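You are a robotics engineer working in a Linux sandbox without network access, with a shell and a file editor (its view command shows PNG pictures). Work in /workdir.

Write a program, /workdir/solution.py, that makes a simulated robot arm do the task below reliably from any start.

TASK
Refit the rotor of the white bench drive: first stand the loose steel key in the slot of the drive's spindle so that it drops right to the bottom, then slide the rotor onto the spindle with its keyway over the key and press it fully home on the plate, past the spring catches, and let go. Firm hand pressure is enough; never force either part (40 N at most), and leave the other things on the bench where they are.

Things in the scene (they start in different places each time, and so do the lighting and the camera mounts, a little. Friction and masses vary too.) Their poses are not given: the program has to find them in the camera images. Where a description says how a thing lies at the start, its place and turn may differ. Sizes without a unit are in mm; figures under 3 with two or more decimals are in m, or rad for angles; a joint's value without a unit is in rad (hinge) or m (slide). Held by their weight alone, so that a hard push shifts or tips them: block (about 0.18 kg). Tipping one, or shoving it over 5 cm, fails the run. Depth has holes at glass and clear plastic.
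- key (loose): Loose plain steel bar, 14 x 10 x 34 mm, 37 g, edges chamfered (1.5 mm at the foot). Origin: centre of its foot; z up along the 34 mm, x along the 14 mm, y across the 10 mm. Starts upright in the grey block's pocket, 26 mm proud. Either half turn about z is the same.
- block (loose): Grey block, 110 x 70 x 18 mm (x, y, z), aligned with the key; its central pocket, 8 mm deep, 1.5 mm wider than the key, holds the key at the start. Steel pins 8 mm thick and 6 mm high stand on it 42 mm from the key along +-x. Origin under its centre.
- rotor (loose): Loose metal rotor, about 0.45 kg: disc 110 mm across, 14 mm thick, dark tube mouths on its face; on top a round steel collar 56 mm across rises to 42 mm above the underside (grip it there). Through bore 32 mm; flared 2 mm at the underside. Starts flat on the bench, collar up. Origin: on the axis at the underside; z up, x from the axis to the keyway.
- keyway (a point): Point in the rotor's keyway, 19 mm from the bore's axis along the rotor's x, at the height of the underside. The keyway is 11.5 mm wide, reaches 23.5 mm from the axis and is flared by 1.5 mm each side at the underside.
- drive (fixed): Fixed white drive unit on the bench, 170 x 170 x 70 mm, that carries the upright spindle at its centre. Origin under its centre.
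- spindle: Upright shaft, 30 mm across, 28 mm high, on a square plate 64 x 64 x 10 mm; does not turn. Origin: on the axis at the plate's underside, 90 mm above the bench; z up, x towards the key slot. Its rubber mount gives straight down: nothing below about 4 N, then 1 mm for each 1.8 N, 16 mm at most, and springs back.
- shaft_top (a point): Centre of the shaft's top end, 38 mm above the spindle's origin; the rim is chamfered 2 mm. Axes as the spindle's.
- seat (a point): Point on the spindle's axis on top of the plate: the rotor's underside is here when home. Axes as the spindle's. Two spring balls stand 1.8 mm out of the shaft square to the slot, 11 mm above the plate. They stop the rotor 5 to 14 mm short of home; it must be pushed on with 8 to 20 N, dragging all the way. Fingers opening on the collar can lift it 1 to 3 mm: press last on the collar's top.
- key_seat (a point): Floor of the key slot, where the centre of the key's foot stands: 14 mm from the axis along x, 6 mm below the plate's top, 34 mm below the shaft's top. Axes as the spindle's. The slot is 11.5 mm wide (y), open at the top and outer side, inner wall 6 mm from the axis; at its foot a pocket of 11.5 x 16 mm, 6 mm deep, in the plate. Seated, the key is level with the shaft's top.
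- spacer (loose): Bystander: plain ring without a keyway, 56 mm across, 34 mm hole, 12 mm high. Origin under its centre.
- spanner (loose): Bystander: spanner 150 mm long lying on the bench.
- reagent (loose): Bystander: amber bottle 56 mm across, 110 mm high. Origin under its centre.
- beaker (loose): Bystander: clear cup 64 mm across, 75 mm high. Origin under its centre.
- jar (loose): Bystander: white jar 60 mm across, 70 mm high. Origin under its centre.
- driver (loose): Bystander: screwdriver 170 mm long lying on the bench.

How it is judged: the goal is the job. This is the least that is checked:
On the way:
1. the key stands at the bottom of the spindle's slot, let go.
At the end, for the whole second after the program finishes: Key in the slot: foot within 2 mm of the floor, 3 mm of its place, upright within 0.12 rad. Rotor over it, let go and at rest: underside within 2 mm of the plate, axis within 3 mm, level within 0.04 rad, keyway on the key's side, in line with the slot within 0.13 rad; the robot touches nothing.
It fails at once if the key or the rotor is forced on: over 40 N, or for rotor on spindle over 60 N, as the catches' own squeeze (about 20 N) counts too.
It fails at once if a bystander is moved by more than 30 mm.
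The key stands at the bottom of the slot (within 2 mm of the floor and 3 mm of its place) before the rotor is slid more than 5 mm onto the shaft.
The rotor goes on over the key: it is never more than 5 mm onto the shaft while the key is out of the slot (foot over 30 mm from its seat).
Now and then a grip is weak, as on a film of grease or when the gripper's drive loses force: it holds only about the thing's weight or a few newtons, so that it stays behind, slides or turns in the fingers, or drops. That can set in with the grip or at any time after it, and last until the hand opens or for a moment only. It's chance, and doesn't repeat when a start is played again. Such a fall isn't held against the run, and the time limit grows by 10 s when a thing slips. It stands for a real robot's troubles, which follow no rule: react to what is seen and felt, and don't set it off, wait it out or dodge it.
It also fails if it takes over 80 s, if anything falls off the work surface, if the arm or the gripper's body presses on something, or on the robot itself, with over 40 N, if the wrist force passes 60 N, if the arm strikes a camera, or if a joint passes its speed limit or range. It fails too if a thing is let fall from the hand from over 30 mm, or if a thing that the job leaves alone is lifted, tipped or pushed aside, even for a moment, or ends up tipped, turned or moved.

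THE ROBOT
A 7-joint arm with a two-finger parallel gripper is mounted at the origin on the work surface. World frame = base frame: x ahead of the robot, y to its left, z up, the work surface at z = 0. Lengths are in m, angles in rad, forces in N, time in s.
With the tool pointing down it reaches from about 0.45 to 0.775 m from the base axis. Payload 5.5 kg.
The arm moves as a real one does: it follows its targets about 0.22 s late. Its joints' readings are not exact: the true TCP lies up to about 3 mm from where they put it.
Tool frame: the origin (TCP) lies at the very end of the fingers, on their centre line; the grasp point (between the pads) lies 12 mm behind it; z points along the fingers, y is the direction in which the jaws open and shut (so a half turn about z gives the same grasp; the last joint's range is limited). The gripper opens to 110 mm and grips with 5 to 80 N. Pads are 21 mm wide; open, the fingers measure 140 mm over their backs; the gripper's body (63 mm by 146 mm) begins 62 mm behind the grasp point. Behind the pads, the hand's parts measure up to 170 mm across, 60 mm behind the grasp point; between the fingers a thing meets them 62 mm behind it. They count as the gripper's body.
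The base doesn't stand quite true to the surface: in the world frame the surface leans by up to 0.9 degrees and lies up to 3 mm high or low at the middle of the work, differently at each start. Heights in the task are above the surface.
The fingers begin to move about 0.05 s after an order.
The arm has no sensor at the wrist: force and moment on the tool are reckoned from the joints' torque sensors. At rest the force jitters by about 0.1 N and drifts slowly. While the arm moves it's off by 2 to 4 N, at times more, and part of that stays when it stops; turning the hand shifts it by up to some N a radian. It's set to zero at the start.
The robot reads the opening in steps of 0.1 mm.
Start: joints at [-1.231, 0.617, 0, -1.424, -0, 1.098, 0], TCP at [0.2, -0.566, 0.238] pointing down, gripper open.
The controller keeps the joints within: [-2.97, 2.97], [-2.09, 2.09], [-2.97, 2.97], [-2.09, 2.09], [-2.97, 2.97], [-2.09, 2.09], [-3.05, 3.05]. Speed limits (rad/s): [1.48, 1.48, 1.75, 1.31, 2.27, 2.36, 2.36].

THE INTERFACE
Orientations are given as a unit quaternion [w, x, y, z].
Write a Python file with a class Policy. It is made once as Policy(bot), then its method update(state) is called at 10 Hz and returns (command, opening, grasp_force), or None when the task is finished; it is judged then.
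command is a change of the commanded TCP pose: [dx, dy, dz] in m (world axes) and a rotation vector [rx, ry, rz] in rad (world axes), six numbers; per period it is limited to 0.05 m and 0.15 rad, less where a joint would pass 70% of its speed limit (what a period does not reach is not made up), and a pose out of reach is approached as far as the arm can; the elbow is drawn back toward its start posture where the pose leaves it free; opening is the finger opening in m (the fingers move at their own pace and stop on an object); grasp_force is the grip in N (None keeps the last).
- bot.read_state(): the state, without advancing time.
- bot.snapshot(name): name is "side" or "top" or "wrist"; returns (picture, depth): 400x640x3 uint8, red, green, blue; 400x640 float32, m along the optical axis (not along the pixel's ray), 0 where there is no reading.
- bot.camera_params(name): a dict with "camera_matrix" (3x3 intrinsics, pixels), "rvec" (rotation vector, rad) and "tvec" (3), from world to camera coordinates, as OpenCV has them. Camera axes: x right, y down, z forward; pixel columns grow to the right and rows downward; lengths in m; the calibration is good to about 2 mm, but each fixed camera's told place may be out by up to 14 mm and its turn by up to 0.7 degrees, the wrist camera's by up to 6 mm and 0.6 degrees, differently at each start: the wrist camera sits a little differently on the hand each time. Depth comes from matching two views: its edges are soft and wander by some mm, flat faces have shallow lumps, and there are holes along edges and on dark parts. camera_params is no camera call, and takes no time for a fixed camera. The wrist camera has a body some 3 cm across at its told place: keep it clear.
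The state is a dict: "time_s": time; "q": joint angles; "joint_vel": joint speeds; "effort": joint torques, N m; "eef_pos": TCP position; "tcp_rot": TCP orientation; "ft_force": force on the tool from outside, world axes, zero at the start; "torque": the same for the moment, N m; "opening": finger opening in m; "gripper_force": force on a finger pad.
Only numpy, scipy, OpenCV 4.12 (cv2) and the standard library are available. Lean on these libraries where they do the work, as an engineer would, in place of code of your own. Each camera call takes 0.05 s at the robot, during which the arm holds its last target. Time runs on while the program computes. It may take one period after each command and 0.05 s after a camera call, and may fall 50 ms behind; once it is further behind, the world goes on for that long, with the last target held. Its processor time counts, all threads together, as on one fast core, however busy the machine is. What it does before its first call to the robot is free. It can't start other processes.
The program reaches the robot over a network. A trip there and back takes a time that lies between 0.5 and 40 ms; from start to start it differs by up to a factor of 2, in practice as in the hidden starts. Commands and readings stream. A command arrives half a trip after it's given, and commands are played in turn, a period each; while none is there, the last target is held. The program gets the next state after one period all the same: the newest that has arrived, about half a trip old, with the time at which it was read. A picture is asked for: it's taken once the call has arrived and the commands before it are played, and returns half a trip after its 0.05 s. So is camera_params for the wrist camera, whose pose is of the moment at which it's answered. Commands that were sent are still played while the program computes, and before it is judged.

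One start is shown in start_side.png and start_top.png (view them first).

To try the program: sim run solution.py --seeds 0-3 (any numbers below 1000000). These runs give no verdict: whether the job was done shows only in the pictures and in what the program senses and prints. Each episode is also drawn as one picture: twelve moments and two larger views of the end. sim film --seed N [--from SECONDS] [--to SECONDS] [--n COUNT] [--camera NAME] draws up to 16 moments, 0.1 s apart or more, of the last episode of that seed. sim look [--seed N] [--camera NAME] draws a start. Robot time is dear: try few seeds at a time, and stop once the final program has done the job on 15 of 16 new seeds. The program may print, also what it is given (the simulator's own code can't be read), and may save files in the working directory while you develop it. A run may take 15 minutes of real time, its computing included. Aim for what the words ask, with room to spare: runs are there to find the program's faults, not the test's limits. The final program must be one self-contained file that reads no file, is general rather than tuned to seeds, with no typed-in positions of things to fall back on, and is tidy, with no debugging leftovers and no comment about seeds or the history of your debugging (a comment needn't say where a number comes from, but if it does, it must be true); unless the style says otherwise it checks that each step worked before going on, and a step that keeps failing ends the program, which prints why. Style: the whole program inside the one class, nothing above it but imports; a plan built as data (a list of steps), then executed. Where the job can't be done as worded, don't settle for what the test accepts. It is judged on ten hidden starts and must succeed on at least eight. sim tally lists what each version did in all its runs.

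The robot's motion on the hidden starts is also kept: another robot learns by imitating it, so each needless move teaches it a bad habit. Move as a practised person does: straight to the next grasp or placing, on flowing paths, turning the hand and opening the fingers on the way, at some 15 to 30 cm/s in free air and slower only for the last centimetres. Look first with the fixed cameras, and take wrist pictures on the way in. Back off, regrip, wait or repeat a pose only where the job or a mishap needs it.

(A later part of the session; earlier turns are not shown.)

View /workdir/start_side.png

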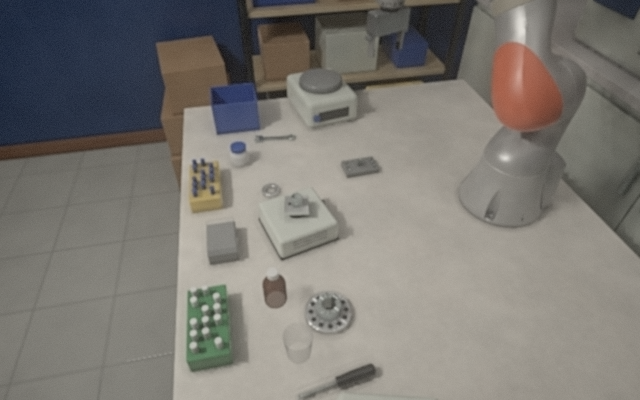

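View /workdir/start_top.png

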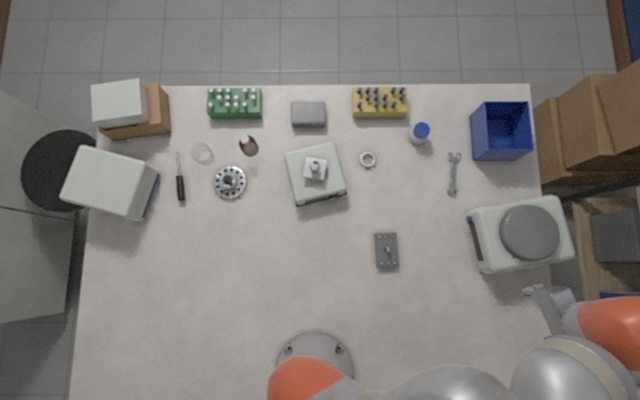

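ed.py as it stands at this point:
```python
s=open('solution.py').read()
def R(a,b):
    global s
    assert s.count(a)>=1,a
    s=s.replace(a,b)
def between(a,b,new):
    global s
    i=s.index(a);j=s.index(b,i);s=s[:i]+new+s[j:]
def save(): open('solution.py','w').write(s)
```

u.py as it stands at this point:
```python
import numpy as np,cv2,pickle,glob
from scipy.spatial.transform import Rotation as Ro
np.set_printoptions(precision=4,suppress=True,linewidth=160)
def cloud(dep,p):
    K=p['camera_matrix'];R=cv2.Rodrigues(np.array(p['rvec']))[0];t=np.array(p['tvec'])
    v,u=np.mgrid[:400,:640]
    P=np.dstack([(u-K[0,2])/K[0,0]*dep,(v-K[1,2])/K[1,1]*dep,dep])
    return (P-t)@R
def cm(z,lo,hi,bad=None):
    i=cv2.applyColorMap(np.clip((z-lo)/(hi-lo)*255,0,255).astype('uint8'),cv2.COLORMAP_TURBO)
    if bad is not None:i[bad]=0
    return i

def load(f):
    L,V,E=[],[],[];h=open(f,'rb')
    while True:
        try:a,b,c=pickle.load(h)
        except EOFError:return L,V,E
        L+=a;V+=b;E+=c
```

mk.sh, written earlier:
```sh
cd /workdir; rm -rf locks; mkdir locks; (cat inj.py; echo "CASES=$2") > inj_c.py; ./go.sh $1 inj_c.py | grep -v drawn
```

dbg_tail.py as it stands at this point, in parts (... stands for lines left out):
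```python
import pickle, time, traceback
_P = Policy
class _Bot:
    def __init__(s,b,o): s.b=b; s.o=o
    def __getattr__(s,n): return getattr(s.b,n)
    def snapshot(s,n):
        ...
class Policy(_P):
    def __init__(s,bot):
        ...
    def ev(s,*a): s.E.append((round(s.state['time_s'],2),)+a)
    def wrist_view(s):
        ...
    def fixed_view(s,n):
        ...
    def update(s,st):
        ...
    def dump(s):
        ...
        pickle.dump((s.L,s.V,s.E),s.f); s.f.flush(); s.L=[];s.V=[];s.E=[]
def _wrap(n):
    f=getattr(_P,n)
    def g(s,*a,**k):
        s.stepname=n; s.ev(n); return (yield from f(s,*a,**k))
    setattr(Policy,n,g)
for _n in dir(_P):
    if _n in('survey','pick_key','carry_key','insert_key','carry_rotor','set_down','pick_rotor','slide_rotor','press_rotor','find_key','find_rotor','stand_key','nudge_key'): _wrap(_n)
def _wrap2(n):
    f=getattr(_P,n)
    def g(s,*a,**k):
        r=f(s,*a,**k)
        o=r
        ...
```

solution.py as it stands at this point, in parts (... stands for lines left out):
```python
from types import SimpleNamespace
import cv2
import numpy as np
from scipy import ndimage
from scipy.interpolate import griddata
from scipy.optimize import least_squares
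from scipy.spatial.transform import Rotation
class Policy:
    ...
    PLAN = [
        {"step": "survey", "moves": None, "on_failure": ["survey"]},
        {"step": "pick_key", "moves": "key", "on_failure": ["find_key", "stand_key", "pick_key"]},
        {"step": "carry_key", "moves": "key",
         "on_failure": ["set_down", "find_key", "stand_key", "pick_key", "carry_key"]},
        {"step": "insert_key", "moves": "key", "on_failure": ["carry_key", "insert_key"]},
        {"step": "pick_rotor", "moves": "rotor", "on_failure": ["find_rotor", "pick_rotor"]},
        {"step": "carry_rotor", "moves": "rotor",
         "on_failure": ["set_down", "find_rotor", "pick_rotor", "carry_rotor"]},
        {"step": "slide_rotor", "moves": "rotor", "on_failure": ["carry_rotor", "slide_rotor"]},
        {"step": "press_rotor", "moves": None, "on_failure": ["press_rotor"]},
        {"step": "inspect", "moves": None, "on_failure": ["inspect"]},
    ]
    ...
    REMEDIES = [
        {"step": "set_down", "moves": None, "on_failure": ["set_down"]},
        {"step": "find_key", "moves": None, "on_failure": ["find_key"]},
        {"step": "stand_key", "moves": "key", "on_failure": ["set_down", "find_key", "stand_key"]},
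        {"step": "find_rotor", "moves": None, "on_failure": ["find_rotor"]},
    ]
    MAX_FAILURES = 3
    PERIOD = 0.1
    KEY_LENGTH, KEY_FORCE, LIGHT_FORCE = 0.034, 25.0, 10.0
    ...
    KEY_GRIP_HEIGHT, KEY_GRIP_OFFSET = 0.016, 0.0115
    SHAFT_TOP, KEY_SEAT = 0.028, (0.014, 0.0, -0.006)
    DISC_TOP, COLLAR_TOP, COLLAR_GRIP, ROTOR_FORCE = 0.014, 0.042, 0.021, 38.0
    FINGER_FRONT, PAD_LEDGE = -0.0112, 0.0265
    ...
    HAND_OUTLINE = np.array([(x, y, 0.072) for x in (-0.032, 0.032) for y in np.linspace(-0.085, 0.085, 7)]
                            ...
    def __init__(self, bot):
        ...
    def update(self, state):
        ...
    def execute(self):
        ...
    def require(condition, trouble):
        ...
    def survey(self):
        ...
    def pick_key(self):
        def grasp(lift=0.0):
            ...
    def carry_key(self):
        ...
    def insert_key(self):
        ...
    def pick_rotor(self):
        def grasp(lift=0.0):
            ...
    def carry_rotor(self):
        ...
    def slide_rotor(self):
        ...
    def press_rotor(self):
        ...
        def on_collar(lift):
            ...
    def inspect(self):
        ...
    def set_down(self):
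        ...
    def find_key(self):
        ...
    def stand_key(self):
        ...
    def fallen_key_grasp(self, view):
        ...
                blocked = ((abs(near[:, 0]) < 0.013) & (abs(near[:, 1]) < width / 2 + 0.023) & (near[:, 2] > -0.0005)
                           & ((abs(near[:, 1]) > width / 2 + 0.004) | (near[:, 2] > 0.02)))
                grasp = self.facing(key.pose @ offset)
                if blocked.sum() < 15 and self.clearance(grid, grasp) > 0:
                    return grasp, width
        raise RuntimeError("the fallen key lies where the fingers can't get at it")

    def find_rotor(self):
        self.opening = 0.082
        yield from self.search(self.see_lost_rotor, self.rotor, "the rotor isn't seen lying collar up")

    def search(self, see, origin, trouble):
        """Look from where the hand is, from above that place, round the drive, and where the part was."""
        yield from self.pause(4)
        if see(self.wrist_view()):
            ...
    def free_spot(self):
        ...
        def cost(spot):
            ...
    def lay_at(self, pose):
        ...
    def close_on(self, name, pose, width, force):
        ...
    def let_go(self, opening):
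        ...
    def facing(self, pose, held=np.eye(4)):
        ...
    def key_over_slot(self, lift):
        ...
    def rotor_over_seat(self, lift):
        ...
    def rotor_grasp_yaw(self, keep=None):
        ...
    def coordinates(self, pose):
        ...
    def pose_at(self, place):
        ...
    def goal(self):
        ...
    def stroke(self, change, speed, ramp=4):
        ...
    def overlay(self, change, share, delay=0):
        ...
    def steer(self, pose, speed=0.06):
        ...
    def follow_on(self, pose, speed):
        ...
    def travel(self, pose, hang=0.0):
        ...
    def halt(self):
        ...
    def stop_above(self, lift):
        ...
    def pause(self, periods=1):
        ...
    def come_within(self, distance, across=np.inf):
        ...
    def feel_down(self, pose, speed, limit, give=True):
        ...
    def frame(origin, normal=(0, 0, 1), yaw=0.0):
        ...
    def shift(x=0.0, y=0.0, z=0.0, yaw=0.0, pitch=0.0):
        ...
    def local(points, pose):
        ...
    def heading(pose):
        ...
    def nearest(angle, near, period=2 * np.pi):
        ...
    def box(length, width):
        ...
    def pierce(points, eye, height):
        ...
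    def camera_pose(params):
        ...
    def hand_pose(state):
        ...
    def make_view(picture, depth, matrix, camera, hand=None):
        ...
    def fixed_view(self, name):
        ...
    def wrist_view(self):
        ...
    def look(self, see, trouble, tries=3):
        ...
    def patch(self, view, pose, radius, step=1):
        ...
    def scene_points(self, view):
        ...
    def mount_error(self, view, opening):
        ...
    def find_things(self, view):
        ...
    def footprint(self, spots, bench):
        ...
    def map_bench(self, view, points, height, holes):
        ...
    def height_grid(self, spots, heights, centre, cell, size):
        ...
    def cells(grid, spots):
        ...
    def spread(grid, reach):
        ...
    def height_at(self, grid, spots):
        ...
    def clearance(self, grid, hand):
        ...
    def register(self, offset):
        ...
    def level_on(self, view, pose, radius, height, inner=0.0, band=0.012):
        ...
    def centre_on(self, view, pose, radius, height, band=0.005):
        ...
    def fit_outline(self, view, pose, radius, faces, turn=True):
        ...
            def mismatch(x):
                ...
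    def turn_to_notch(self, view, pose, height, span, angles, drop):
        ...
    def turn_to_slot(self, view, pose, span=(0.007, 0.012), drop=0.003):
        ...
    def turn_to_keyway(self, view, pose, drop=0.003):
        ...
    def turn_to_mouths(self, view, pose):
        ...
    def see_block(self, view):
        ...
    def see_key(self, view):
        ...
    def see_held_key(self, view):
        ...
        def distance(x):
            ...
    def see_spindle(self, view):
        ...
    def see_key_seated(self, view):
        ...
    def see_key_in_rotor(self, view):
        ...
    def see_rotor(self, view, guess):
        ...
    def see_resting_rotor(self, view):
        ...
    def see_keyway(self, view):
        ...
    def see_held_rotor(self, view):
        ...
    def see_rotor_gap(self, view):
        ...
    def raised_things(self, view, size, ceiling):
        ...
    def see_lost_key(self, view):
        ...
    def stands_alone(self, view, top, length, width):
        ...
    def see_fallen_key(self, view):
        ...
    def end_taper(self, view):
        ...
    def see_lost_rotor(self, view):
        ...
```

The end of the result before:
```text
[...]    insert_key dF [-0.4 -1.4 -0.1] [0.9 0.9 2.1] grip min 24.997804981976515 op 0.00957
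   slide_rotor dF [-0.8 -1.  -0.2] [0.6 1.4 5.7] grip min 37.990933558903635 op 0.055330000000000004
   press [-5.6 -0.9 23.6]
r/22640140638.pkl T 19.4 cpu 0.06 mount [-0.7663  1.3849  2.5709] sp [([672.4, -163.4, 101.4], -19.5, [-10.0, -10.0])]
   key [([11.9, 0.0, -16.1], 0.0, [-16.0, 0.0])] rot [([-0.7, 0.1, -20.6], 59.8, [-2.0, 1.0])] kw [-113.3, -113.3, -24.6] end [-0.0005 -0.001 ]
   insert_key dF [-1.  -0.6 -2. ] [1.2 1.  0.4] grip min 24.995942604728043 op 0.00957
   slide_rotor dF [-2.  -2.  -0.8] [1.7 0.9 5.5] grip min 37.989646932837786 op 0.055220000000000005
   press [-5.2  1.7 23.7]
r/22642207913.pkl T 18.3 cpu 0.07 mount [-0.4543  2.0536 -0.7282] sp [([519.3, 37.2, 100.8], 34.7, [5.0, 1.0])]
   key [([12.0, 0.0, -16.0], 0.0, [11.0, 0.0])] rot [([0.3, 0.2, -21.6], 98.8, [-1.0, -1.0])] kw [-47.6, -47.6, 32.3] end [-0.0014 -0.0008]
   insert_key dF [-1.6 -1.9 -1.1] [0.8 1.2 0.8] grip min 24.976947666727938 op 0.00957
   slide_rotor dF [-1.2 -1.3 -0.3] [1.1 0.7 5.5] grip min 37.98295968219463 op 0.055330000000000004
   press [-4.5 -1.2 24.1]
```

```bash
cd /workdir; python3 - <<'E'
from ed import R,between,save
R('''        self.steer(grasp(0.04))
''','''        turned, share = self.turn_to_keyway(self.view, self.rotor)
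        if share > 0.6:
            self.rotor = turned
            yaw = self.rotor_grasp_yaw(keep=yaw)
        self.steer(grasp(0.04))
''')
save()
E
python3 -c "
from u import *
I=np.full((900,1500,3),255,'u1')
for j,f in enumerate(sorted(glob.glob('r/*.pkl'))[-8:-4]):
    L,V,E=load(f);t=np.array([l['time_s'] for l in L]);p=np.array([l['eef_pos'] for l in L]);v=np.linalg.norm(np.diff(p,axis=0),axis=1)/np.diff(t)
    q=np.array([l['q'][6] for l in L]);y0=j*225+215
    for y,c in((v*500,(0,0,255)),(p[1:,2]*800,(255,0,0)),(100+q[1:]*35,(0,160,0)),(np.array([l['opening'] for l in L])[1:]*800,(120,120,120))):
        cv2.polylines(I,[np.c_[t[1:]*65,y0-y].astype('i4')],False,c,1,cv2.LINE_AA)
    I[y0]=0;I[y0-75]=220;I[y0-150]=220
cv2.imwrite('m.png',I)"; cat solution.py; awk 'length>120' solution.py
```

View /workdir/m.png

```text
from types import SimpleNamespace

import cv2
import numpy as np
from scipy import ndimage
from scipy.interpolate import griddata
from scipy.optimize import least_squares
from scipy.spatial.transform import Rotation


class Policy:
    """Stands the key in the spindle's slot, slides the rotor on over it and presses it home.

    Poses are 4x4 matrices. The "hand" frame is the tool frame turned half about x, so that its z
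    points up like that of the parts. The spindle's pose is kept at its seat. Steps are generators
    that yield once per control period and raise RuntimeError when a check fails.
    """

    # The steps in order, each with the steps that are run in its place when it fails.
    # A step is skipped once the part that it moves is found to be on the spindle.
    PLAN = [
        {"step": "survey", "moves": None, "on_failure": ["survey"]},
        {"step": "pick_key", "moves": "key", "on_failure": ["find_key", "stand_key", "pick_key"]},
        {"step": "carry_key", "moves": "key",
         "on_failure": ["set_down", "find_key", "stand_key", "pick_key", "carry_key"]},
        {"step": "insert_key", "moves": "key", "on_failure": ["carry_key", "insert_key"]},
        {"step": "pick_rotor", "moves": "rotor", "on_failure": ["find_rotor", "pick_rotor"]},
        {"step": "carry_rotor", "moves": "rotor",
         "on_failure": ["set_down", "find_rotor", "pick_rotor", "carry_rotor"]},
        {"step": "slide_rotor", "moves": "rotor", "on_failure": ["carry_rotor", "slide_rotor"]},
        {"step": "press_rotor", "moves": None, "on_failure": ["press_rotor"]},
        {"step": "inspect", "moves": None, "on_failure": ["inspect"]},
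    ]
    # Steps that are run only after a mishap.
    REMEDIES = [
        {"step": "set_down", "moves": None, "on_failure": ["set_down"]},
        {"step": "find_key", "moves": None, "on_failure": ["find_key"]},
        {"step": "stand_key", "moves": "key", "on_failure": ["set_down", "find_key", "stand_key"]},
        {"step": "find_rotor", "moves": None, "on_failure": ["find_rotor"]},
    ]
    MAX_FAILURES = 3

    PERIOD = 0.1
    KEY_LENGTH, KEY_FORCE, LIGHT_FORCE = 0.034, 25.0, 10.0
    # The fingers grip the part of the key that will stand out of the slot, so they pass beside the shaft.
    KEY_GRIP_HEIGHT, KEY_GRIP_OFFSET = 0.016, 0.0115
    SHAFT_TOP, KEY_SEAT = 0.028, (0.014, 0.0, -0.006)
    DISC_TOP, COLLAR_TOP, COLLAR_GRIP, ROTOR_FORCE = 0.014, 0.042, 0.021, 38.0
    FINGER_FRONT, PAD_LEDGE = -0.0112, 0.0265
    # Points of the gripper's body, the wrist camera and the wrist, in the hand frame.
    HAND_OUTLINE = np.array([(x, y, 0.072) for x in (-0.032, 0.032) for y in np.linspace(-0.085, 0.085, 7)]
                            + [(-0.1, y, 0.12) for y in (-0.025, 0.005)]
                            + [(x, y, z) for x in (-0.07, 0.07) for y in (-0.06, 0.0, 0.06) for z in (0.2, 0.27)])

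    def __init__(self, bot):
        self.bot = bot
        self.state = None
        self.forces = []
        self.target = None
        self.path = np.zeros((0, 6))
        self.opening, self.grip_force = 0.11, self.KEY_FORCE
        self.held = None
        self.fallen_key = None
        self.fitted = set()
        self.script = self.execute()

    def update(self, state):
        self.state = state
        self.hand = self.hand_pose(state)
        self.forces = self.forces[-3:] + [np.array(state["ft_force"])]
        if self.target is None:
            self.target = self.coordinates(self.hand)
        if next(self.script, "end") == "end":
            return None
        before = self.pose_at(self.target)
        if len(self.path):
            self.target, self.path = self.path[0], self.path[1:]
        after = self.pose_at(self.target)
        turn = Rotation.from_matrix(after[:3, :3] @ before[:3, :3].T).as_rotvec()
        return np.r_[after[:3, 3] - before[:3, 3], turn], self.opening, self.grip_force

    def execute(self):
        entries = {entry["step"]: entry for entry in self.PLAN + self.REMEDIES}
        queue = [entry["step"] for entry in self.PLAN]
        failures = []
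        while queue:
            step = queue.pop(0)
            if entries[step]["moves"] in self.fitted:
                continue
            try:
                yield from getattr(self, step)()
            except RuntimeError as trouble:
                failures.append(step)
                self.halt()
                print(f"{self.state['time_s']:.1f} s: {step} failed: {trouble}")
                if failures.count(step) > self.MAX_FAILURES:
                    print(f"Giving up: {step} keeps failing.")
                    return
                queue = entries[step]["on_failure"] + queue
        print(f"{self.state['time_s']:.1f} s: the rotor is home over the key.")

    @staticmethod
    def require(condition, trouble):
        if not condition:
            raise RuntimeError(trouble)

    # --------------------------------------------------------------------- steps

    def survey(self):
        """Find the three parts roughly with the top camera; calibrate the wrist camera on the fingers."""
        yield from ()
        view = self.fixed_view("top")
        things = self.find_things(view)
        for name in ("block", "spindle", "rotor"):
            self.require(name in things, f"the {name} isn't seen")
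        self.block, self.spindle, self.rotor = things["block"], things["spindle"], things["rotor"]
        self.key = self.block @ self.shift(z=0.010)
        params = self.bot.camera_params("wrist")
        self.wrist_matrix = np.asarray(params["camera_matrix"])
        self.mount = np.linalg.inv(self.hand) @ self.camera_pose(params)
        self.mount[:3, 3] -= self.mount_error(self.wrist_view(), self.state["opening"])

    def pick_key(self):
        def grasp(lift=0.0):
            return self.facing(self.key) @ self.shift(x=offset, z=self.KEY_GRIP_HEIGHT + lift)

        offset = -self.KEY_GRIP_OFFSET * np.sign(self.spindle[:2, 0] @ self.spindle[:2, 3])
        self.opening = 0.034
        self.travel(grasp(0.032))
        if self.block is not None:
            yield from self.come_within(0.20, across=0.13)
            block = yield from self.look(self.see_block, "the block isn't where it was seen")
            self.register(block[:3, 3] - self.block[:3, 3])
            self.key, self.block = block @ self.shift(z=0.010), None
            self.steer(grasp(0.032))
        yield from self.come_within(0.03, across=0.015)
        self.key = yield from self.look(self.see_key, "the key isn't where it was seen")
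        self.steer(grasp(), speed=0.08)
        yield from self.come_within(0.0012)
        yield from self.close_on("key", self.key, 0.010, self.KEY_FORCE)

    def carry_key(self):
        self.require(self.held, "the key isn't in the hand")
        hover = self.KEY_LENGTH + 0.006
        self.travel(self.key_over_slot(hover + 0.022), hang=self.KEY_GRIP_HEIGHT)
        self.follow_on(self.key_over_slot(hover), speed=0.045)
        yield from self.pause(min(len(self.path) - 4, 6))
        for distance, across in ((0.15, 0.11), (0.025, 0.004)):
            yield from self.come_within(distance, across)
            self.spindle = yield from self.look(self.see_spindle, "the spindle isn't where it was seen")
            pose = self.see_held_key(self.view)
            self.require(pose is not None, "the key isn't seen in the fingers")
            self.held.pose = pose
            self.steer(self.key_over_slot(hover))
        hand = np.linalg.inv(self.spindle) @ self.key_over_slot(0.0)
        pad_edge = min((hand @ [x, 0, z, 1])[0] for x in (-0.0105, 0.0105) for z in (0.0, 0.016))
        self.require(pad_edge > 0.0135 and hand[2, 2] > np.cos(0.25), "the key has shifted in the fingers")

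    def insert_key(self):
        """Lower the key to the slot's floor and let go."""
        self.require(self.held, "the key isn't in the hand")
        short = yield from self.feel_down(self.key_over_slot(0.0003), speed=0.045, limit=8.0)
        self.require(short < 0.0012, "the key catches on the spindle")
        yield from self.let_go(0.028)
        self.key = self.spindle @ self.shift(*self.KEY_SEAT)
        yield from self.look(self.see_key_seated, "the key isn't on the slot's floor", tries=2)

    def pick_rotor(self):
        def grasp(lift=0.0):
            return self.rotor @ self.shift(z=self.COLLAR_GRIP + lift, yaw=yaw - self.heading(self.rotor))

        yaw = self.rotor_grasp_yaw()
        self.travel(grasp(0.04))
        yield from self.pause(3)
        self.opening = 0.082
        yield from self.come_within(0.15, across=0.08)
        self.rotor = yield from self.look(self.see_resting_rotor, "the rotor isn't where it was seen")
        turned, share = self.turn_to_keyway(self.view, self.rotor)
        if share > 0.6:
            self.rotor = turned
            yaw = self.rotor_grasp_yaw(keep=yaw)
        self.steer(grasp(0.04))
        yield from self.come_within(0.04, across=0.025)
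        self.rotor = yield from self.look(self.see_keyway, "the keyway isn't seen")
        yaw = self.rotor_grasp_yaw(keep=yaw)
        self.steer(grasp(), speed=0.09)
        yield from self.come_within(0.0012)
        yield from self.close_on("rotor", self.rotor, 0.056, self.ROTOR_FORCE)

    def carry_rotor(self):
        self.require(self.held, "the rotor isn't in the hand")
        hover = self.SHAFT_TOP + 0.016
        self.travel(self.rotor_over_seat(hover), hang=self.COLLAR_GRIP)
        yield from self.pause(min(len(self.path), 6))
        yield from self.come_within(0.035)
        self.held.pose = yield from self.look(self.see_held_rotor, "the rotor isn't seen in the fingers")
        self.require(self.held.pose[2, 2] > np.cos(0.2), "the rotor has turned in the fingers")
        self.steer(self.rotor_over_seat(hover))

    def slide_rotor(self):
        """Slide the rotor down the shaft, over the key and onto the catches, and let go."""
        self.require(self.held, "the rotor isn't in the hand")
        short = yield from self.feel_down(self.rotor_over_seat(0.005), speed=0.035, limit=9.0)
        self.require(short < 0.011, "the rotor catches on the top of the shaft or key")
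        yield from self.let_go(0.070)

    def press_rotor(self):
        """Press the collar's top with the fingertips until the mount has given 14 mm, which takes 25 N."""
        def on_collar(lift):
            return self.spindle @ self.shift(z=self.COLLAR_TOP + lift, yaw=yaw - self.heading(self.spindle))

        yaw = self.heading(self.hand)
        gap = yield from self.look(self.see_rotor_gap, "the rotor isn't seen on the spindle")
        self.steer(on_collar(gap + 0.006), speed=0.1)
        yield from self.come_within(0.003)
        self.opening = 0.031
        yield from self.pause()
        yield from self.feel_down(on_collar(-0.014), speed=0.03, limit=27.0, give=False)
        self.steer(on_collar(0.045), speed=0.12)
        yield from self.come_within(0.003)
        gap = yield from self.look(self.see_rotor_gap, "the rotor isn't seen on the spindle")
        self.require(gap < 0.001, f"the rotor stands {gap * 1000:.1f} mm short of home")

    def inspect(self):
        yield from self.look(self.see_key_in_rotor, "the key isn't seen standing in the keyway")

    # ------------------------------------------------------------ after a mishap

    def set_down(self):
        """Put a badly held part down on a free piece of bench, so that it can be gripped afresh."""
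        if self.held:
            spot = self.free_spot() @ self.shift(yaw=-np.pi / 2)
            if self.held.name == "key":
                spot = self.facing(spot, self.held.pose)
            else:
                spot = spot @ self.shift(yaw=self.heading(self.held.pose) + np.pi)
            yield from self.lay_at(spot)
            yield from self.let_go(self.state["opening"] + 0.024)

    def find_key(self):
        """Look for the key: seated, standing or lying."""
        self.opening, self.fallen_key, self.block = 0.034, None, None
        yield from self.search(self.see_lost_key, self.key, "the key isn't seen anywhere")

    def stand_key(self):
        """Stand a fallen key on its foot: lay it in the clear, grip it leaning one way, lean the other."""
        key = self.fallen_key
        if key is None:
            return
        around = self.height_at(self.spread(self.map, 0.055), np.array(complex(*key.pose[:2, 3])))
        lift = max(around + 0.015 - self.local(key.pose[:3, 3], self.bench)[2], 0.04)
        self.travel(self.facing(key.pose @ self.shift(z=lift)))
        yield from self.come_within(0.005)
        key.pose = yield from self.look(self.see_fallen_key, "the fallen key isn't where it was seen")
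        grasp, width = self.fallen_key_grasp(self.view)
        self.opening = width + 0.012
        self.steer(grasp @ self.shift(z=lift - 0.005))
        self.follow_on(grasp, speed=0.06)
        yield from self.come_within(0.001)
        yield from self.close_on("key", key.pose, width, self.KEY_FORCE)
        yield from self.lay_at(self.facing(self.free_spot(), self.held.pose))
        yield from self.let_go(width + 0.024)

        key.pose = self.key
        along = key.pose if (self.hand[:3, 0] @ key.pose[:3, 0]) > 0 else key.pose @ self.shift(yaw=np.pi)
        self.travel(along @ self.shift(-self.mount[0, 3], -self.mount[1, 3], 0.022))
        yield from self.come_within(0.002)
        self.opening, taper = key.width + 0.02, 0.0
        for _ in range(4):
            key.pose = yield from self.look(self.see_fallen_key, "the key isn't where it was laid")
            taper += self.end_taper(self.view)
            yield from self.pause()
        bench = key.pose if taper < 0 else key.pose @ self.shift(yaw=np.pi)
        foot = bench @ self.shift(x=-self.KEY_LENGTH / 2, z=key.height / 2, pitch=np.pi / 2)
        grasp = (bench @ self.shift(x=-0.002, z=0.0095, pitch=np.pi / 4)
                 @ self.shift(yaw=0.0 if bench[:3, 0] @ along[:3, 0] > 0 else np.pi))
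        self.steer(self.shift(z=0.015) @ grasp, speed=0.15)
        self.follow_on(grasp, speed=0.05)
        yield from self.come_within(0.001)
        yield from self.close_on("key", foot, key.width, self.KEY_FORCE)
        stand = bench @ self.shift(z=0.0008) @ np.linalg.inv(self.held.pose)
        self.steer(self.shift(z=0.015) @ grasp, speed=0.1)
        self.follow_on(self.shift(z=0.015) @ stand, speed=0.1)
        yield from self.come_within(0.003)
        self.grip_force = self.LIGHT_FORCE
        yield from self.feel_down(stand, speed=0.03, limit=6.0, give=False)
        yield from self.let_go(0.034)
        self.key, self.fallen_key = bench @ self.shift(yaw=np.pi / 2 if key.width > key.height else 0.0), None
        self.steer(along @ self.shift(z=0.055), speed=0.1)
        yield from self.come_within(0.02)

    def fallen_key_grasp(self, view):
        """An upright grasp on the fallen key that leaves the fingers and the hand clear, and its width."""
        key, grid = self.fallen_key, self.spread(self.map, 0.005)
< truncated lines 295-767 >
...ounts as
        outside). Returns None if the outlines don't match.
        """
        if pose is None:
            return None
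        points, _, eye = self.patch(view, pose, radius)
        for band, soft in ((0.008, 0.002), (0.002, 0.0005)):
            samples = []
            for shape, height, wall, drop in faces:
                top, foot = self.pierce(points, eye, height), self.pierce(points, eye, height - wall)
                use = np.flatnonzero((abs(np.minimum(shape(top), shape(foot))) < band)
                                     & (points[:, 2] < height + 0.003))
                use = use[::1 + len(use) // 1200]
                samples.append((shape, top[use], foot[use], points[use, 2] > height - drop))
            if sum(len(sample[1]) for sample in samples) < 100:
                return None

            def mismatch(x):
                """x: shift in mm, turn in 0.03 rad, and by how many mm the outline seems swollen."""
                offset, spin = complex(x[0], x[1]) * 1e-3, np.exp(-0.03j * x[2] * turn)
                parts = []
                for shape, top, foot, inside in samples:
                    distance = np.minimum(shape((top - offset) * spin), shape((foot - offset) * spin))
                    parts.append(0.5 - 0.5 * np.tanh((distance - x[3] * 1e-3) / soft) - inside)
                return np.concatenate(parts + [x * [0.01, 0.01, 0.01, 0.5]])

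            fit = least_squares(mismatch, np.zeros(4), method="lm", xtol=1e-2, ftol=1e-3, max_nfev=60)
            step = self.shift(fit.x[0] * 1e-3, fit.x[1] * 1e-3, yaw=0.03 * fit.x[2] * turn)
            pose, points, eye = pose @ step, self.local(points, step), self.local(eye, step)
        return pose if np.mean(abs(fit.fun) > 0.5) < 0.25 else None

    def turn_to_notch(self, view, pose, height, span, angles, drop):
        """The pose, turned to that angle at which a face lacks most between two radii, and the share it lacks."""
        points, _, eye = self.patch(view, pose @ self.shift(z=height), span[1] + 0.01)
        points = points[points[:, 2] < 0.008]
        spots = self.pierce(points, eye, 0.0)
        ring = (abs(spots) > span[0]) & (abs(spots) < span[1])
        turned = spots[ring] * np.exp(-1j * angles)[:, None]
        inside = (turned.real > 0) & (abs(turned.imag) < 0.0055)
        count = inside.sum(axis=1)
        share = inside @ np.clip(-points[ring, 2] / drop, 0, 1) / (np.maximum(count, 0.6 * count.max()) + 1)
        return pose @ self.shift(yaw=angles[np.argmax(share)]), share.max()

    def turn_to_slot(self, view, pose, span=(0.007, 0.012), drop=0.003):
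        return self.turn_to_notch(view, pose, self.SHAFT_TOP, span, np.arange(4) * np.pi / 2, drop)

    def turn_to_keyway(self, view, pose, drop=0.003):
        return self.turn_to_notch(view, pose, self.COLLAR_TOP, (0.017, 0.023), np.arange(120) * np.pi / 60, drop)

    def turn_to_mouths(self, view, pose):
        """The rotor's pose, turned a little so that x falls midway between two of its twelve tube mouths."""
        points, grey, eye = self.patch(view, pose @ self.shift(z=self.DISC_TOP), 0.055)
        spots = self.pierce(points, eye, 0.0)
        ring = (abs(abs(spots) - 0.042) < 0.003) & (abs(points[:, 2]) < 0.002)
        wave = np.exp(12j * np.angle(spots[ring]))
        basis = np.c_[wave.real, wave.imag, np.ones(ring.sum()), spots[ring].real, spots[ring].imag]
        fit = np.linalg.lstsq(basis, np.log(grey[ring] + 5.0), rcond=None)[0]
        return pose @ self.shift(yaw=np.arctan2(fit[1], fit[0]) / 12)

    # ---------------------------------------------------------- seeing the parts

    # Each see_ method returns None if the picture doesn't show what it looks for.

    def see_block(self, view):
        pose = self.centre_on(view, self.level_on(view, self.block, 0.2, 0.0, inner=0.07, band=0.03), 0.095, 0.018)
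        return self.fit_outline(view, pose, 0.085, [(self.box(0.110, 0.070), 0.018, 0.009, 0.009)])

    def see_key(self, view):
        """The standing key's pose. In the slot it can't be told from the shaft, and its place is known."""
        if np.linalg.norm(self.key[:3, 3] - self.spindle[:3, 3]) < 0.025:
            return self.key
        pose = self.centre_on(view, self.key, 0.02, self.KEY_LENGTH)
        return self.fit_outline(view, pose, 0.035, [(self.box(0.014, 0.010), self.KEY_LENGTH, 0.005, 0.005)], False)

    def see_held_key(self, view):
        """The key's pose in the hand, from its top and front faces as seen between the fingers."""
        middle = self.held.pose @ [0, 0, self.KEY_LENGTH / 2, 1]
        points = self.patch(view, view.hand, 0.045)[0]
        points = points[(abs(points - [middle[0], 0, -0.004]) < [0.018, 0.003, 0.028]).all(axis=1)]
        if len(points) < 60:
            return None
        spots, section = points[:, 0] + 1j * points[:, 2], self.box(0.014, self.KEY_LENGTH)

        def distance(x):
            """x: the key's centre in mm, and its pitch in 0.05 rad."""
            return 1e3 * section((spots - complex(x[0], x[1]) * 1e-3) * np.exp(0.05j * x[2]))

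        x = [1e3 * middle[0], 1e3 * middle[2], 0.0]
        for scale in (2.0, 0.5):
            x = least_squares(distance, x, loss="cauchy", f_scale=scale, xtol=1e-3, ftol=1e-4).x
        if np.mean(abs(distance(x)) < 1.0) < 0.5:
            return None
        return self.shift(x[0] * 1e-3, 0, x[1] * 1e-3, pitch=0.05 * x[2]) @ self.shift(z=-self.KEY_LENGTH / 2)

    def see_spindle(self, view):
        pose = self.centre_on(view, self.level_on(view, self.spindle, 0.22, -0.1, inner=0.11, band=0.02), 0.065, 0.0)
        pose = self.fit_outline(view, pose, 0.06, [(self.box(0.064, 0.064), 0.0, 0.010, 0.015)])
        if pose is None:
            return None
        turned, share = self.turn_to_slot(view, pose)
        return turned if share > 0.6 else pose

    def see_key_seated(self, view):
        """True if the key's top is level with the shaft's."""
        x, y, z = self.patch(view, self.spindle @ self.shift(z=self.SHAFT_TOP), 0.035)[0].T
        top = z[(abs(x - self.KEY_SEAT[0]) < 0.005) & (abs(y) < 0.003) & (z > -0.012)]
        return (len(top) > 15 and np.mean(abs(top) < 0.002) > 0.6) or None

    def see_key_in_rotor(self, view):
        """True if the key's top shows at its seated height down the rotor's bore."""
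        x, y, z = self.patch(view, self.spindle @ self.shift(z=self.SHAFT_TOP), 0.03)[0].T
        return np.sum((abs(x - 0.013) < 0.005) & (abs(y) < 0.004) & (abs(z) < 0.002)) > 20 or None

    def see_rotor(self, view, guess):
        """The rotor's pose, keeping the guess's turn."""
        if guess is None:
            return None
        pose = self.level_on(view, guess, 0.05, self.DISC_TOP, inner=0.032, band=0.02)
        pose = self.fit_outline(view, pose, 0.075, turn=False, faces=[
            (lambda p: abs(p) - 0.055, self.DISC_TOP, 0.007, 0.007),
            (lambda p: abs(p) - 0.028, self.COLLAR_TOP, 0.014, 0.014)])
        if pose is None:
            return None
        points, _, eye = self.patch(view, pose @ self.shift(z=self.COLLAR_TOP), 0.035)
        collar = points[(abs(abs(self.pierce(points, eye, 0.0)) - 0.022) < 0.004) & (points[:, 2] < 0.005), 2]
        if len(collar) < 50 or np.mean(collar > -0.004) < 0.6:
            return None
        return self.level_on(view, pose, 0.052, self.DISC_TOP, inner=0.031, band=0.005)

    def see_resting_rotor(self, view):
        return self.see_rotor(view, self.centre_on(view, self.rotor, 0.05, self.COLLAR_TOP, band=0.012))

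    def see_keyway(self, view):
        """The resting rotor's pose with its true turn."""
        pose = self.see_resting_rotor(view)
        if pose is None:
            return None
        pose, share = self.turn_to_keyway(view, pose)
        return self.turn_to_mouths(view, pose) if share > 0.6 else None

    def see_held_rotor(self, view):
        """The rotor's pose in the hand."""
        pose = self.see_rotor(view, view.hand @ self.held.pose)
        if pose is None:
            return None
        turned, share = self.turn_to_keyway(view, pose)
        return np.linalg.inv(view.hand) @ self.turn_to_mouths(view, turned if share > 0.7 else pose)

    def see_rotor_gap(self, view):
        """How far the rotor on the shaft is from home."""
        pose = self.see_rotor(view, self.spindle @ self.shift(z=0.005))
        if pose is None:
            return None
        offset = self.local(pose[:3, 3], self.spindle)
        return offset[2] if np.hypot(*offset[:2]) < 0.005 and offset[2] > -0.003 else None

    def raised_things(self, view, size, ceiling):
        """Things narrower than this size that stand out of the bench or of what they rest on.

        Yields the points of each one's top, how high that stands out, and the bench's pose.
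        """
        bench = self.level_on(view, self.shift(*view.hand[:2, 3]), 0.25, 0.0, band=0.02)
        if bench is None:
            return
        world = self.scene_points(view)
        points = self.local(world, bench)
        keep = (abs(points[:, :2]).max(axis=1) < 0.25) & (points[:, 2] < ceiling)
        world, heights = world[keep], points[keep, 2]
        spots = world[:, 0] + 1j * world[:, 1]
        grid = self.height_grid(spots, heights, complex(*view.hand[:2, 3]), 0.002, 260)
        filled = ndimage.grey_closing(grid.z, 3)
        rise = filled - ndimage.grey_opening(filled, int(size / grid.cell))
        labels, count = ndimage.label(rise > 0.008)
        cells = self.cells(grid, spots)
        owner, proud = labels[cells], heights - (filled - rise)[cells]
        for label in np.flatnonzero(np.bincount(owner, minlength=count + 1)[1:] > 40) + 1:
            mine = np.flatnonzero(owner == label)
            top = mine[heights[mine] > np.percentile(heights[mine], 85) - 0.003]
            yield world[top], np.percentile(proud[top], 30), bench

    def see_lost_key(self, view):
        """True if the key is found, in the slot, standing or fallen; notes which and where."""
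        spindle = self.see_spindle(view)
        if spindle is not None and np.linalg.norm(view.hand[:2, 3] - spindle[:2, 3]) < 0.1:
            self.spindle = spindle
            if self.see_key_seated(view):
                self.fitted.add("key")
                return True
            x, y, z = self.patch(view, spindle, 0.06)[0].T
            proud = (abs(x - 0.018) < 0.014) & (abs(y) < 0.004) & (abs(z - self.KEY_LENGTH) < 0.003)
            toppled = (abs(x - 0.036) < 0.018) & (abs(y) < 0.004) & (abs(z - 0.014) < 0.002)
            if proud.sum() > 40:
                self.key = spindle @ self.shift(self.KEY_SEAT[0] + 0.001, 0.0, np.median(z[proud]) - self.KEY_LENGTH)
                return True
            if toppled.sum() > 80:
                pose = spindle @ self.shift(np.percentile(x[toppled], 98) - self.KEY_LENGTH / 2)
                self.fallen_key = SimpleNamespace(pose=pose, height=0.014, width=0.010)
                return True
        for points, top, bench in self.raised_things(view, 0.022, ceiling=0.12):
            pose, length, width = self.footprint(points, bench)
            pose = pose @ self.shift(z=np.median(self.local(points, pose)[:, 2]))
            if not self.stands_alone(view, pose, length, width):
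                continue
            if 0.022 < top < 0.038 and abs(length - 0.014) < 0.005 and abs(width - 0.010) < 0.004:
                pose = pose @ self.shift(z=-self.KEY_LENGTH)
                moved = np.linalg.norm(pose[:3, 3] - self.key[:3, 3])
                mapped = self.height_at(self.spread(self.map, 0.01), np.array(complex(*pose[:2, 3])))
                if moved < 0.03 or mapped < self.local(pose[:3, 3], bench)[2] + 0.01:
                    self.key = self.key if moved < 0.005 else pose
                    return True
            if top < 0.017 and abs(length - self.KEY_LENGTH) < 0.005 and abs(width + top - 0.024) < 0.005:
                height, width = (0.010, 0.014) if top < width else (0.014, 0.010)
                self.fallen_key = SimpleNamespace(pose=pose @ self.shift(z=-height), height=height, width=width)
                return True
        return None

    def stands_alone(self, view, top, length, width):
        """Whether a rectangular top has lower ground all round, unlike the corner of something larger."""
        points = self.patch(view, top, 0.035)[0]
        outside = self.box(length, width)(points[:, 0] + 1j * points[:, 1])
        around = points[(outside > 0.002) & (outside < 0.006) & (points[:, 2] < 0.03), 2]
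        return len(around) > 30 and np.mean(around > -0.003) < 0.1

    def see_fallen_key(self, view):
        """Pose of the middle of the fallen key's underside, x along its length."""
        key = self.fallen_key
        pose = self.centre_on(view, key.pose, 0.022, key.height, band=0.003)
        return self.fit_outline(view, pose, 0.04, [(self.box(self.KEY_LENGTH, key.width), key.height, 0.004, 0.004)])

    def end_taper(self, view):
        """How much more the fallen key's +x end is chamfered than its -x end, seen from straight above.

        Each end is located first, as depth edges wander; then its shoulder and corners are weighed.
        """
        key = self.fallen_key
        points, _, eye = self.patch(view, key.pose @ self.shift(z=key.height), 0.03)
        spots = 1e3 * self.pierce(points, eye, 0.0)
        along, across = np.meshgrid(np.arange(-22, 22.1, 0.25), np.arange(-11, 11.1, 0.25), indexing="ij")
        solid = 1 + griddata((spots.real, spots.imag), points[:, 2] / key.height, (along, across), fill_value=-1)
        missing = []
        for sign in (1, -1):
            run = sign * along
            waist = (run > 10) & (run < 13) & (solid > 0.5)
            middle, half = across[waist].mean(), np.percentile(across[waist], 98) - across[waist].mean()
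            end = 12 + 10 * np.mean(solid[(run > 12) & (abs(across - middle) < half - 2.5)] > 0.5)
            shoulder = (abs(end - run - 1.3) < 0.7) & (abs(across - middle) < half - 0.3)
            missing.append(1 - solid[shoulder].mean())
        return missing[0] - missing[1]

    def see_lost_rotor(self, view):
        """True if the rotor is found collar up; notes where, and whether that is on the shaft."""
        gap = self.see_rotor_gap(view)
        if gap is not None and gap < 0.018:
            self.fitted.add("rotor")
            return True
        guesses = [self.rotor]
        for points, top, bench in self.raised_things(view, 0.064, ceiling=0.19):
            pose, length, _ = self.footprint(points, bench)
            if 0.02 < top < 0.045 and 0.03 < length < 0.065:
                guesses.append(pose @ self.shift(z=np.median(self.local(points, pose)[:, 2]) - self.COLLAR_TOP))
        for guess in guesses:
            pose = self.see_rotor(view, self.see_rotor(view, guess))
            if pose is not None:
                self.rotor = self.turn_to_keyway(view, pose)[0]
                return True
        return None
```

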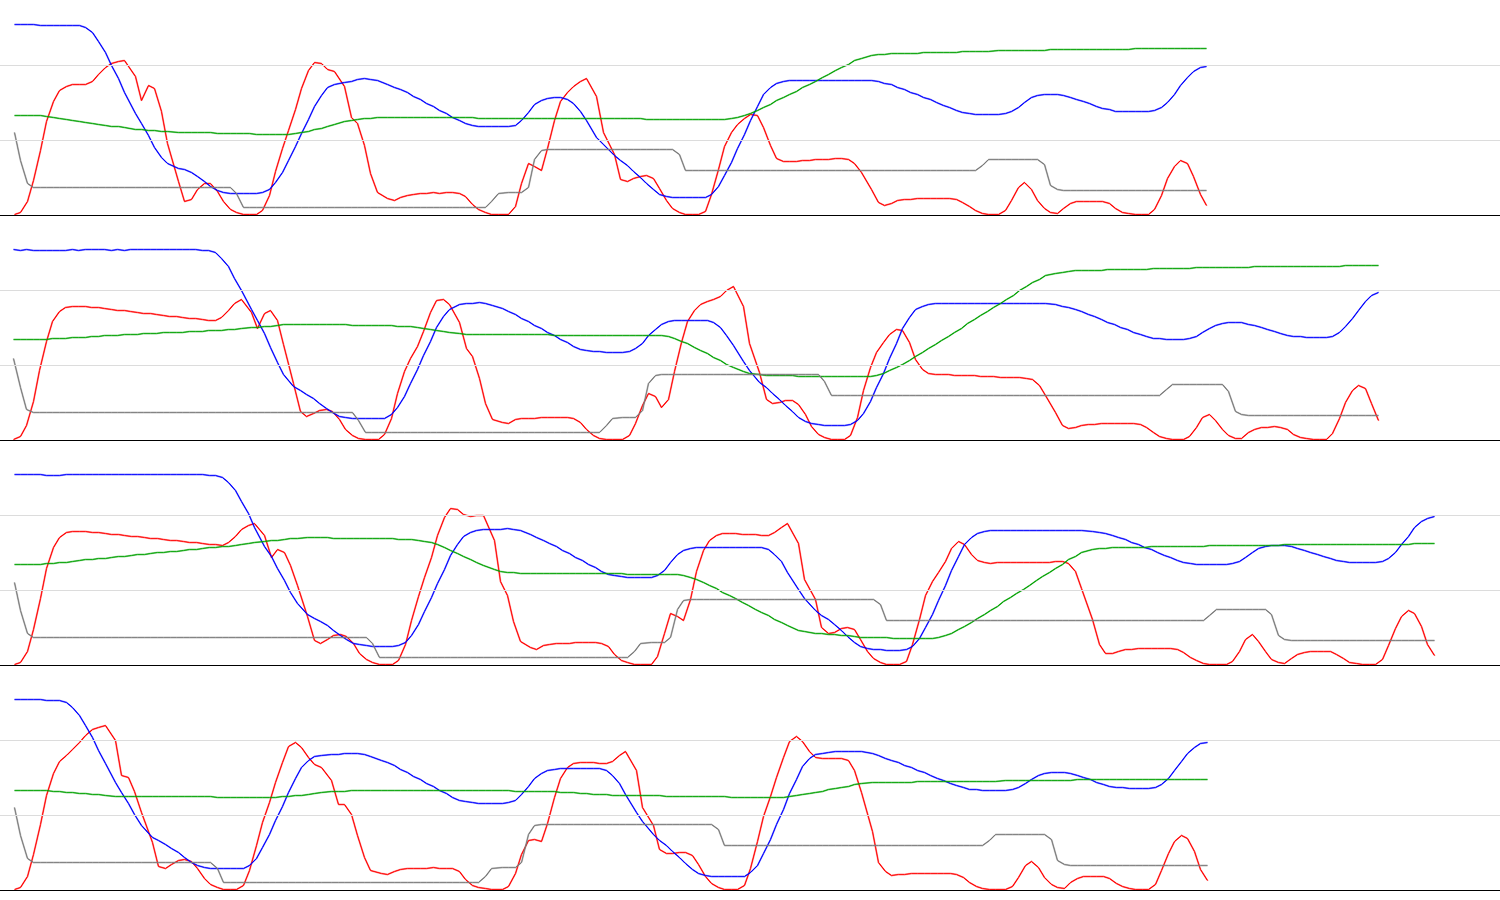

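```bash
cd /workdir; python3 - <<'E'
from ed import R,between,save
R('''"on_failure": ["find_key", "stand_key", "pick_key"]},''','''"on_failure": ["find_key", "move_fallen_key", "stand_key", "pick_key"]},''')
R('''"moves": "key", "on_failure": ["find_key", "move''','''"moves": "key",
         "on_failure": ["find_key", "move''')
R('''["set_down", "find_key", "stand_key", "pick_key", "carry_key"]''','''["set_down", "find_key", "move_fallen_key", "stand_key", "pick_key", "carry_key"]''')
R('''        {"step": "stand_key", "moves": "key", "on_failure": ["set_down", "find_key", "stand_key"]},
''','''        {"step": "move_fallen_key", "moves": "key", "on_failure": ["set_down", "find_key", "move_fallen_key"]},
        {"step": "stand_key", "moves": "key", "on_failure": ["set_down", "find_key", "move_fallen_key", "stand_key"]},
''')
R('''    def stand_key(self):
        """Stand a fallen key on its foot: lay it in the clear, grip it leaning one way, lean the other."""
''','''    def move_fallen_key(self):
        """If the key has fallen over, lay it where there is room to stand it up."""
''')
R('''        yield from self.let_go(width + 0.024)

        key.pose = self.key
''','''        yield from self.let_go(width + 0.024)
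        key.pose = self.key

    def stand_key(self):
        """If the key has fallen over, see which end is its foot, grip it leaning one way and lean the other."""
        key = self.fallen_key
        if key is None:
            return
''')
between("        bench = key.pose if taper","    def fallen_key_grasp",'''        place = key.pose if taper < 0 else key.pose @ self.shift(yaw=np.pi)
        foot = place @ self.shift(x=-self.KEY_LENGTH / 2, z=key.height / 2, pitch=np.pi / 2)
        grasp = (place @ self.shift(x=-0.002, z=0.0095, pitch=np.pi / 4)
                 @ self.shift(yaw=0.0 if place[:3, 0] @ along[:3, 0] > 0 else np.pi))
        self.steer(self.shift(z=0.015) @ grasp, speed=0.15)
        self.follow_on(grasp, speed=0.05)
        yield from self.come_within(0.001)
        yield from self.close_on("key", foot, key.width, self.KEY_FORCE)
        stand = place @ self.shift(z=0.0008) @ np.linalg.inv(self.held.pose)
        self.steer(self.shift(z=0.015) @ grasp, speed=0.1)
        self.follow_on(self.shift(z=0.015) @ stand, speed=0.1)
        yield from self.come_within(0.003)
        self.grip_force = self.LIGHT_FORCE
        yield from self.feel_down(stand, speed=0.03, limit=6.0, give=False)
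        yield from self.let_go(0.034)
        self.key, self.fallen_key = place @ self.shift(yaw=np.pi / 2 if key.width > key.height else 0.0), None
        self.steer(along @ self.shift(z=0.055), speed=0.1)
        yield from self.come_within(0.02)

''')
between("        self.state = None\n","        self.script =",'''        self.state = self.hand = None
        self.forces = []                    # the last few force readings
        self.target = None                  # the commanded place, see coordinates()
        self.path = np.zeros((0, 6))        # the places to command in the coming periods
        self.opening, self.grip_force = 0.11, self.KEY_FORCE
        self.mount = self.wrist_matrix = self.view = None
        self.bench = self.map = None
        self.block = self.key = self.fallen_key = self.spindle = self.rotor = None
        self.held = None                    # name, width and in-hand pose of the gripped part
        self.fitted = set()                 # parts found on the spindle after a mishap
''')
R("    FINGER_FRONT, PAD_LEDGE =","    # The fingers' face towards the wrist camera (x) and the pads' upper ends (z), in the hand frame.\n    FINGER_FRONT, PAD_LEDGE =")
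R('''    def pick_key(self):
''','''    def pick_key(self):
        """Grip the standing key across its 10 mm, correcting from wrist pictures on the way in."""
''')
R('''    def carry_key(self):
''','''    def carry_key(self):
        """Bring the key over the slot, measuring both the spindle and the key in the fingers."""
''')
R('''    def pick_rotor(self):
''','''    def pick_rotor(self):
        """Grip the rotor's collar, finding its keyway on the way in."""
''')
R('''    def carry_rotor(self):
''','''    def carry_rotor(self):
        """Bring the rotor over the shaft, keyway over the key, measuring how it sits in the fingers."""
''')
R('''    def inspect(self):
''','''    def inspect(self):
        """Check that the key still stands in its place under the rotor."""
''')
R('''    def find_rotor(self):
''','''    def find_rotor(self):
        """Look for the rotor: on the shaft, or lying collar up."""
''')
R('''        if self.target is None:
''','''        if self.target is None:
''')
save()
E
sed -i "s/'stand_key','nudge_key'/'stand_key','move_fallen_key'/" dbg_tail.py
cat solution.py > surv.py; cat >> surv.py <<'E'

import pickle,time
_P=Policy
class Policy(_P):
    def update(s,st):
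        s.state=st;s.hand=s.hand_pose(st);v=s.fixed_view('top');pickle.dump((v.depth,v.matrix,v.camera),open('/workdir/d/t%d.pkl'%time.time_ns(),'wb'))
        try:
            list(s.survey());p=[x[:2,3] for x in(s.block,s.spindle,s.rotor)]
            print('OK',np.round(p,2).tolist(),'slot %.2f'%s.heading(s.spindle),'d %.3f %.3f'%(np.linalg.norm(p[0]-p[1]),np.linalg.norm(p[2]-p[1])),np.round(s.mount[:3,3]*1e3,1))
        except RuntimeError as e: print('BAD',e)
E
sim run surv.py --seeds 200-239 | grep -E "OK|BAD|rror"
cat >> inj.py <<'E'
    def close_on(s,name,pose,width,force):
        if s.case[0]=='keyturn' and s.k==0:
            s.k=1; nominal=np.linalg.inv(s.hand)@pose
            s.steer(s.pose_at(s.goal())@s.shift(x=.008,z=.009)@s.shift(pitch=s.case[3])@s.shift(x=-.008,z=-.009)); yield from s.come_within(.001)
            yield from super().close_on(name,pose,width,force); s.held.pose=nominal
        else: yield from super().close_on(name,pose,width,force)
E
bash mk.sh 30-33 "[('keyturn',0,0,-.12),('keyturn',0,0,-.45),('carry_key',7,2,.004),('insert_key',3,2,.003)]"
```

```text
    OK [[0.56, -0.23], [0.47, 0.13], [0.45, 0.37]] slot -0.24 d 0.368 0.244 [-81.5 -10.5 139.3]
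    OK [[0.46, 0.14], [0.63, -0.06], [0.46, -0.27]] slot 0.06 d 0.264 0.275 [-83.3 -10.9 139.4]
    OK [[0.36, -0.26], [0.49, -0.03], [0.53, 0.2]] slot 0.46 d 0.270 0.232 [-87.   -9.4 138.6]
    OK [[0.53, 0.43], [0.59, 0.04], [0.45, -0.26]] slot -0.18 d 0.395 0.323 [-84.5 -13.  142.8]
    OK [[0.53, 0.29], [0.57, 0.04], [0.64, -0.23]] slot -0.39 d 0.246 0.278 [-83.3 -10.5 138.8]
    OK [[0.45, 0.2], [0.56, -0.06], [0.55, -0.31]] slot -0.54 d 0.282 0.249 [-78.1  -9.  135.5]
    OK [[0.52, 0.21], [0.65, 0.07], [0.5, -0.2]] slot 0.29 d 0.192 0.304 [-80.4 -11.7 139.4]
    OK [[0.42, 0.39], [0.5, 0.11], [0.56, -0.32]] slot -0.15 d 0.295 0.431 [-78.   -8.5 137.6]
    OK [[0.49, -0.4], [0.55, 0.05], [0.47, 0.37]] slot 0.49 d 0.449 0.327 [-80.3 -14.6 133.9]
    OK [[0.52, -0.43], [0.61, 0.01], [0.42, 0.3]] slot -0.01 d 0.441 0.345 [-82.7 -10.7 134.9]
    OK [[0.59, -0.37], [0.66, 0.03], [0.47, 0.2]] slot -0.01 d 0.406 0.256 [-86.4 -15.6 137.6]
    OK [[0.58, 0.27], [0.54, -0.06], [0.41, -0.38]] slot 0.16 d 0.338 0.348 [-80.3 -11.2 137.1]
    OK [[0.53, -0.23], [0.56, 0.06], [0.46, 0.31]] slot 0.27 d 0.291 0.270 [-88.1  -9.  135.4]
    OK [[0.52, 0.17], [0.55, -0.06], [0.35, -0.25]] slot -0.47 d 0.231 0.276 [-84.2 -13.  136.2]
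    OK [[0.6, 0.3], [0.45, 0.1], [0.52, -0.22]] slot -0.30 d 0.250 0.323 [-81.  -13.3 138.8]
    OK [[0.52, -0.25], [0.48, -0.09], [0.49, 0.41]] slot 0.20 d 0.165 0.498 [-81.3 -12.3 139. ]
    OK [[0.41, 0.33], [0.51, 0.08], [0.4, -0.23]] slot 0.02 d 0.273 0.322 [-80.1 -15.2 141.4]
    OK [[0.53, -0.27], [0.6, 0.03], [0.47, 0.27]] slot 0.34 d 0.309 0.271 [-84.2 -14.2 138.5]
    OK [[0.54, 0.35], [0.55, -0.03], [0.59, -0.32]] slot -0.34 d 0.384 0.290 [-82.2 -14.7 138.8]
    OK [[0.44, 0.21], [0.57, 0.02], [0.59, -0.19]] slot -0.05 d 0.230 0.212 [-81.9 -13.1 135.2]
    OK [[0.58, -0.26], [0.63, 0.05], [0.59, 0.35]] slot 0.68 d 0.319 0.298 [-81.6  -7.9 139. ]
    OK [[0.52, 0.31], [0.51, -0.08], [0.34, -0.35]] slot -0.21 d 0.391 0.318 [-79.9 -11.  137.4]
    OK [[0.38, 0.26], [0.66, 0.05], [0.38, -0.4]] slot 0.22 d 0.348 0.524 [-85.9 -15.7 134.8]
    OK [[0.39, -0.18], [0.56, 0.09], [0.63, 0.32]] slot 0.04 d 0.322 0.242 [-86.1 -13.  139.9]
    OK [[0.52, -0.34], [0.65, -0.13], [0.39, 0.39]] slot 0.20 d 0.248 0.583 [-86.4 -16.  138.2]
    OK [[0.47, -0.21], [0.62, -0.05], [0.56, 0.25]] slot 0.12 d 0.219 0.308 [-85.  -15.9 135.3]
    OK [[0.56, -0.29], [0.68, 0.03], [0.63, 0.22]] slot -0.32 d 0.346 0.196 [-85.8 -11.8 139.8]
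    OK [[0.44, 0.31], [0.63, -0.06], [0.4, -0.19]] slot 0.40 d 0.418 0.267 [-84.4 -14.4 137.9]
    OK [[0.49, -0.22], [0.48, 0.01], [0.38, 0.29]] slot 0.32 d 0.232 0.304 [-78.6  -8.8 134. ]
    OK [[0.4, 0.4], [0.62, 0.13], [0.37, -0.32]] slot -0.22 d 0.346 0.520 [-86.3 -16.1 138.3]
    OK [[0.61, 0.27], [0.47, -0.07], [0.52, -0.35]] slot 0.63 d 0.363 0.291 [-86.5  -9.4 134.5]
    OK [[0.53, 0.24], [0.61, 0.01], [0.53, -0.31]] slot -0.45 d 0.242 0.330 [-80.8 -11.3 133.5]
    OK [[0.48, -0.4], [0.48, -0.05], [0.47, 0.31]] slot -0.21 d 0.352 0.351 [-82.8 -16.4 136.1]
    OK [[0.44, 0.38], [0.63, 0.13], [0.51, -0.23]] slot -0.05 d 0.313 0.383 [-84.8 -11.1 141. ]
    OK [[0.53, -0.18], [0.52, 0.1], [0.55, 0.36]] slot -0.44 d 0.281 0.260 [-80.3 -14.5 143. ]
    OK [[0.59, -0.31], [0.6, 0.04], [0.53, 0.27]] slot -0.33 d 0.356 0.236 [-83.3  -7.6 136.4]
    OK [[0.52, -0.33], [0.61, -0.12], [0.43, 0.14]] slot 0.19 d 0.223 0.318 [-86.2 -15.5 134.8]
    OK [[0.48, -0.29], [0.47, 0.02], [0.54, 0.27]] slot -0.18 d 0.311 0.252 [-85.  -12.6 135.5]
    OK [[0.39, -0.36], [0.6, 0.15], [0.46, 0.35]] slot -0.05 d 0.549 0.243 [-83.5 -13.6 142. ]
    OK [[0.38, 0.3], [0.63, -0.09], [0.58, -0.32]] slot -0.47 d 0.464 0.236 [-85.5 -11.5 133.8]
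seed 30: ran (18.49 s)
  peaks (forces smoothed over 0.04 s; joint_speed as a share of its limit): {'wrist_N': 25.02, 'joint_speed': 0.46}
  printed:
    /workdir/r/22774641185.pkl
    inject ('insert_key', 3, 2, 0.003)
    6.9 s: insert_key failed: the key slipped out of the fingers
    6.9 s: carry_key failed: the key isn't in the hand
    17.1 s: the rotor is home over the key.
seed 31: ran (44.6 s, 0.82 s of it while the program computed)
  peaks (forces smoothed over 0.04 s; joint_speed as a share of its limit): {'wrist_N': 21.66, 'joint_speed': 0.64}
  printed:
    /workdir/r/22774763350.pkl
    inject ('carry_key', 7, 2, 0.004)
    7.0 s: carry_key failed: the key slipped out of the fingers
    43.2 s: the rotor is home over the key.
seed 32: ran (33.58 s, 0.12 s of it while the program computed)
  peaks (forces smoothed over 0.04 s; joint_speed as a share of its limit): {'wrist_N': 21.8, 'joint_speed': 0.64}
  printed:
    /workdir/r/22774723110.pkl
    inject ('keyturn', 0, 0, -0.45)
    7.9 s: carry_key failed: the key has shifted in the fingers
    32.2 s: the rotor is home over the key.
seed 33: ran (23.01 s)
  peaks (forces smoothed over 0.04 s; joint_speed as a share of its limit): {'wrist_N': 22.83, 'joint_speed': 0.49}
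  printed:
    /workdir/r/22774704092.pkl
    inject ('keyturn', 0, 0, -0.12)
    21.6 s: the rotor is home over the key.
4 run
```

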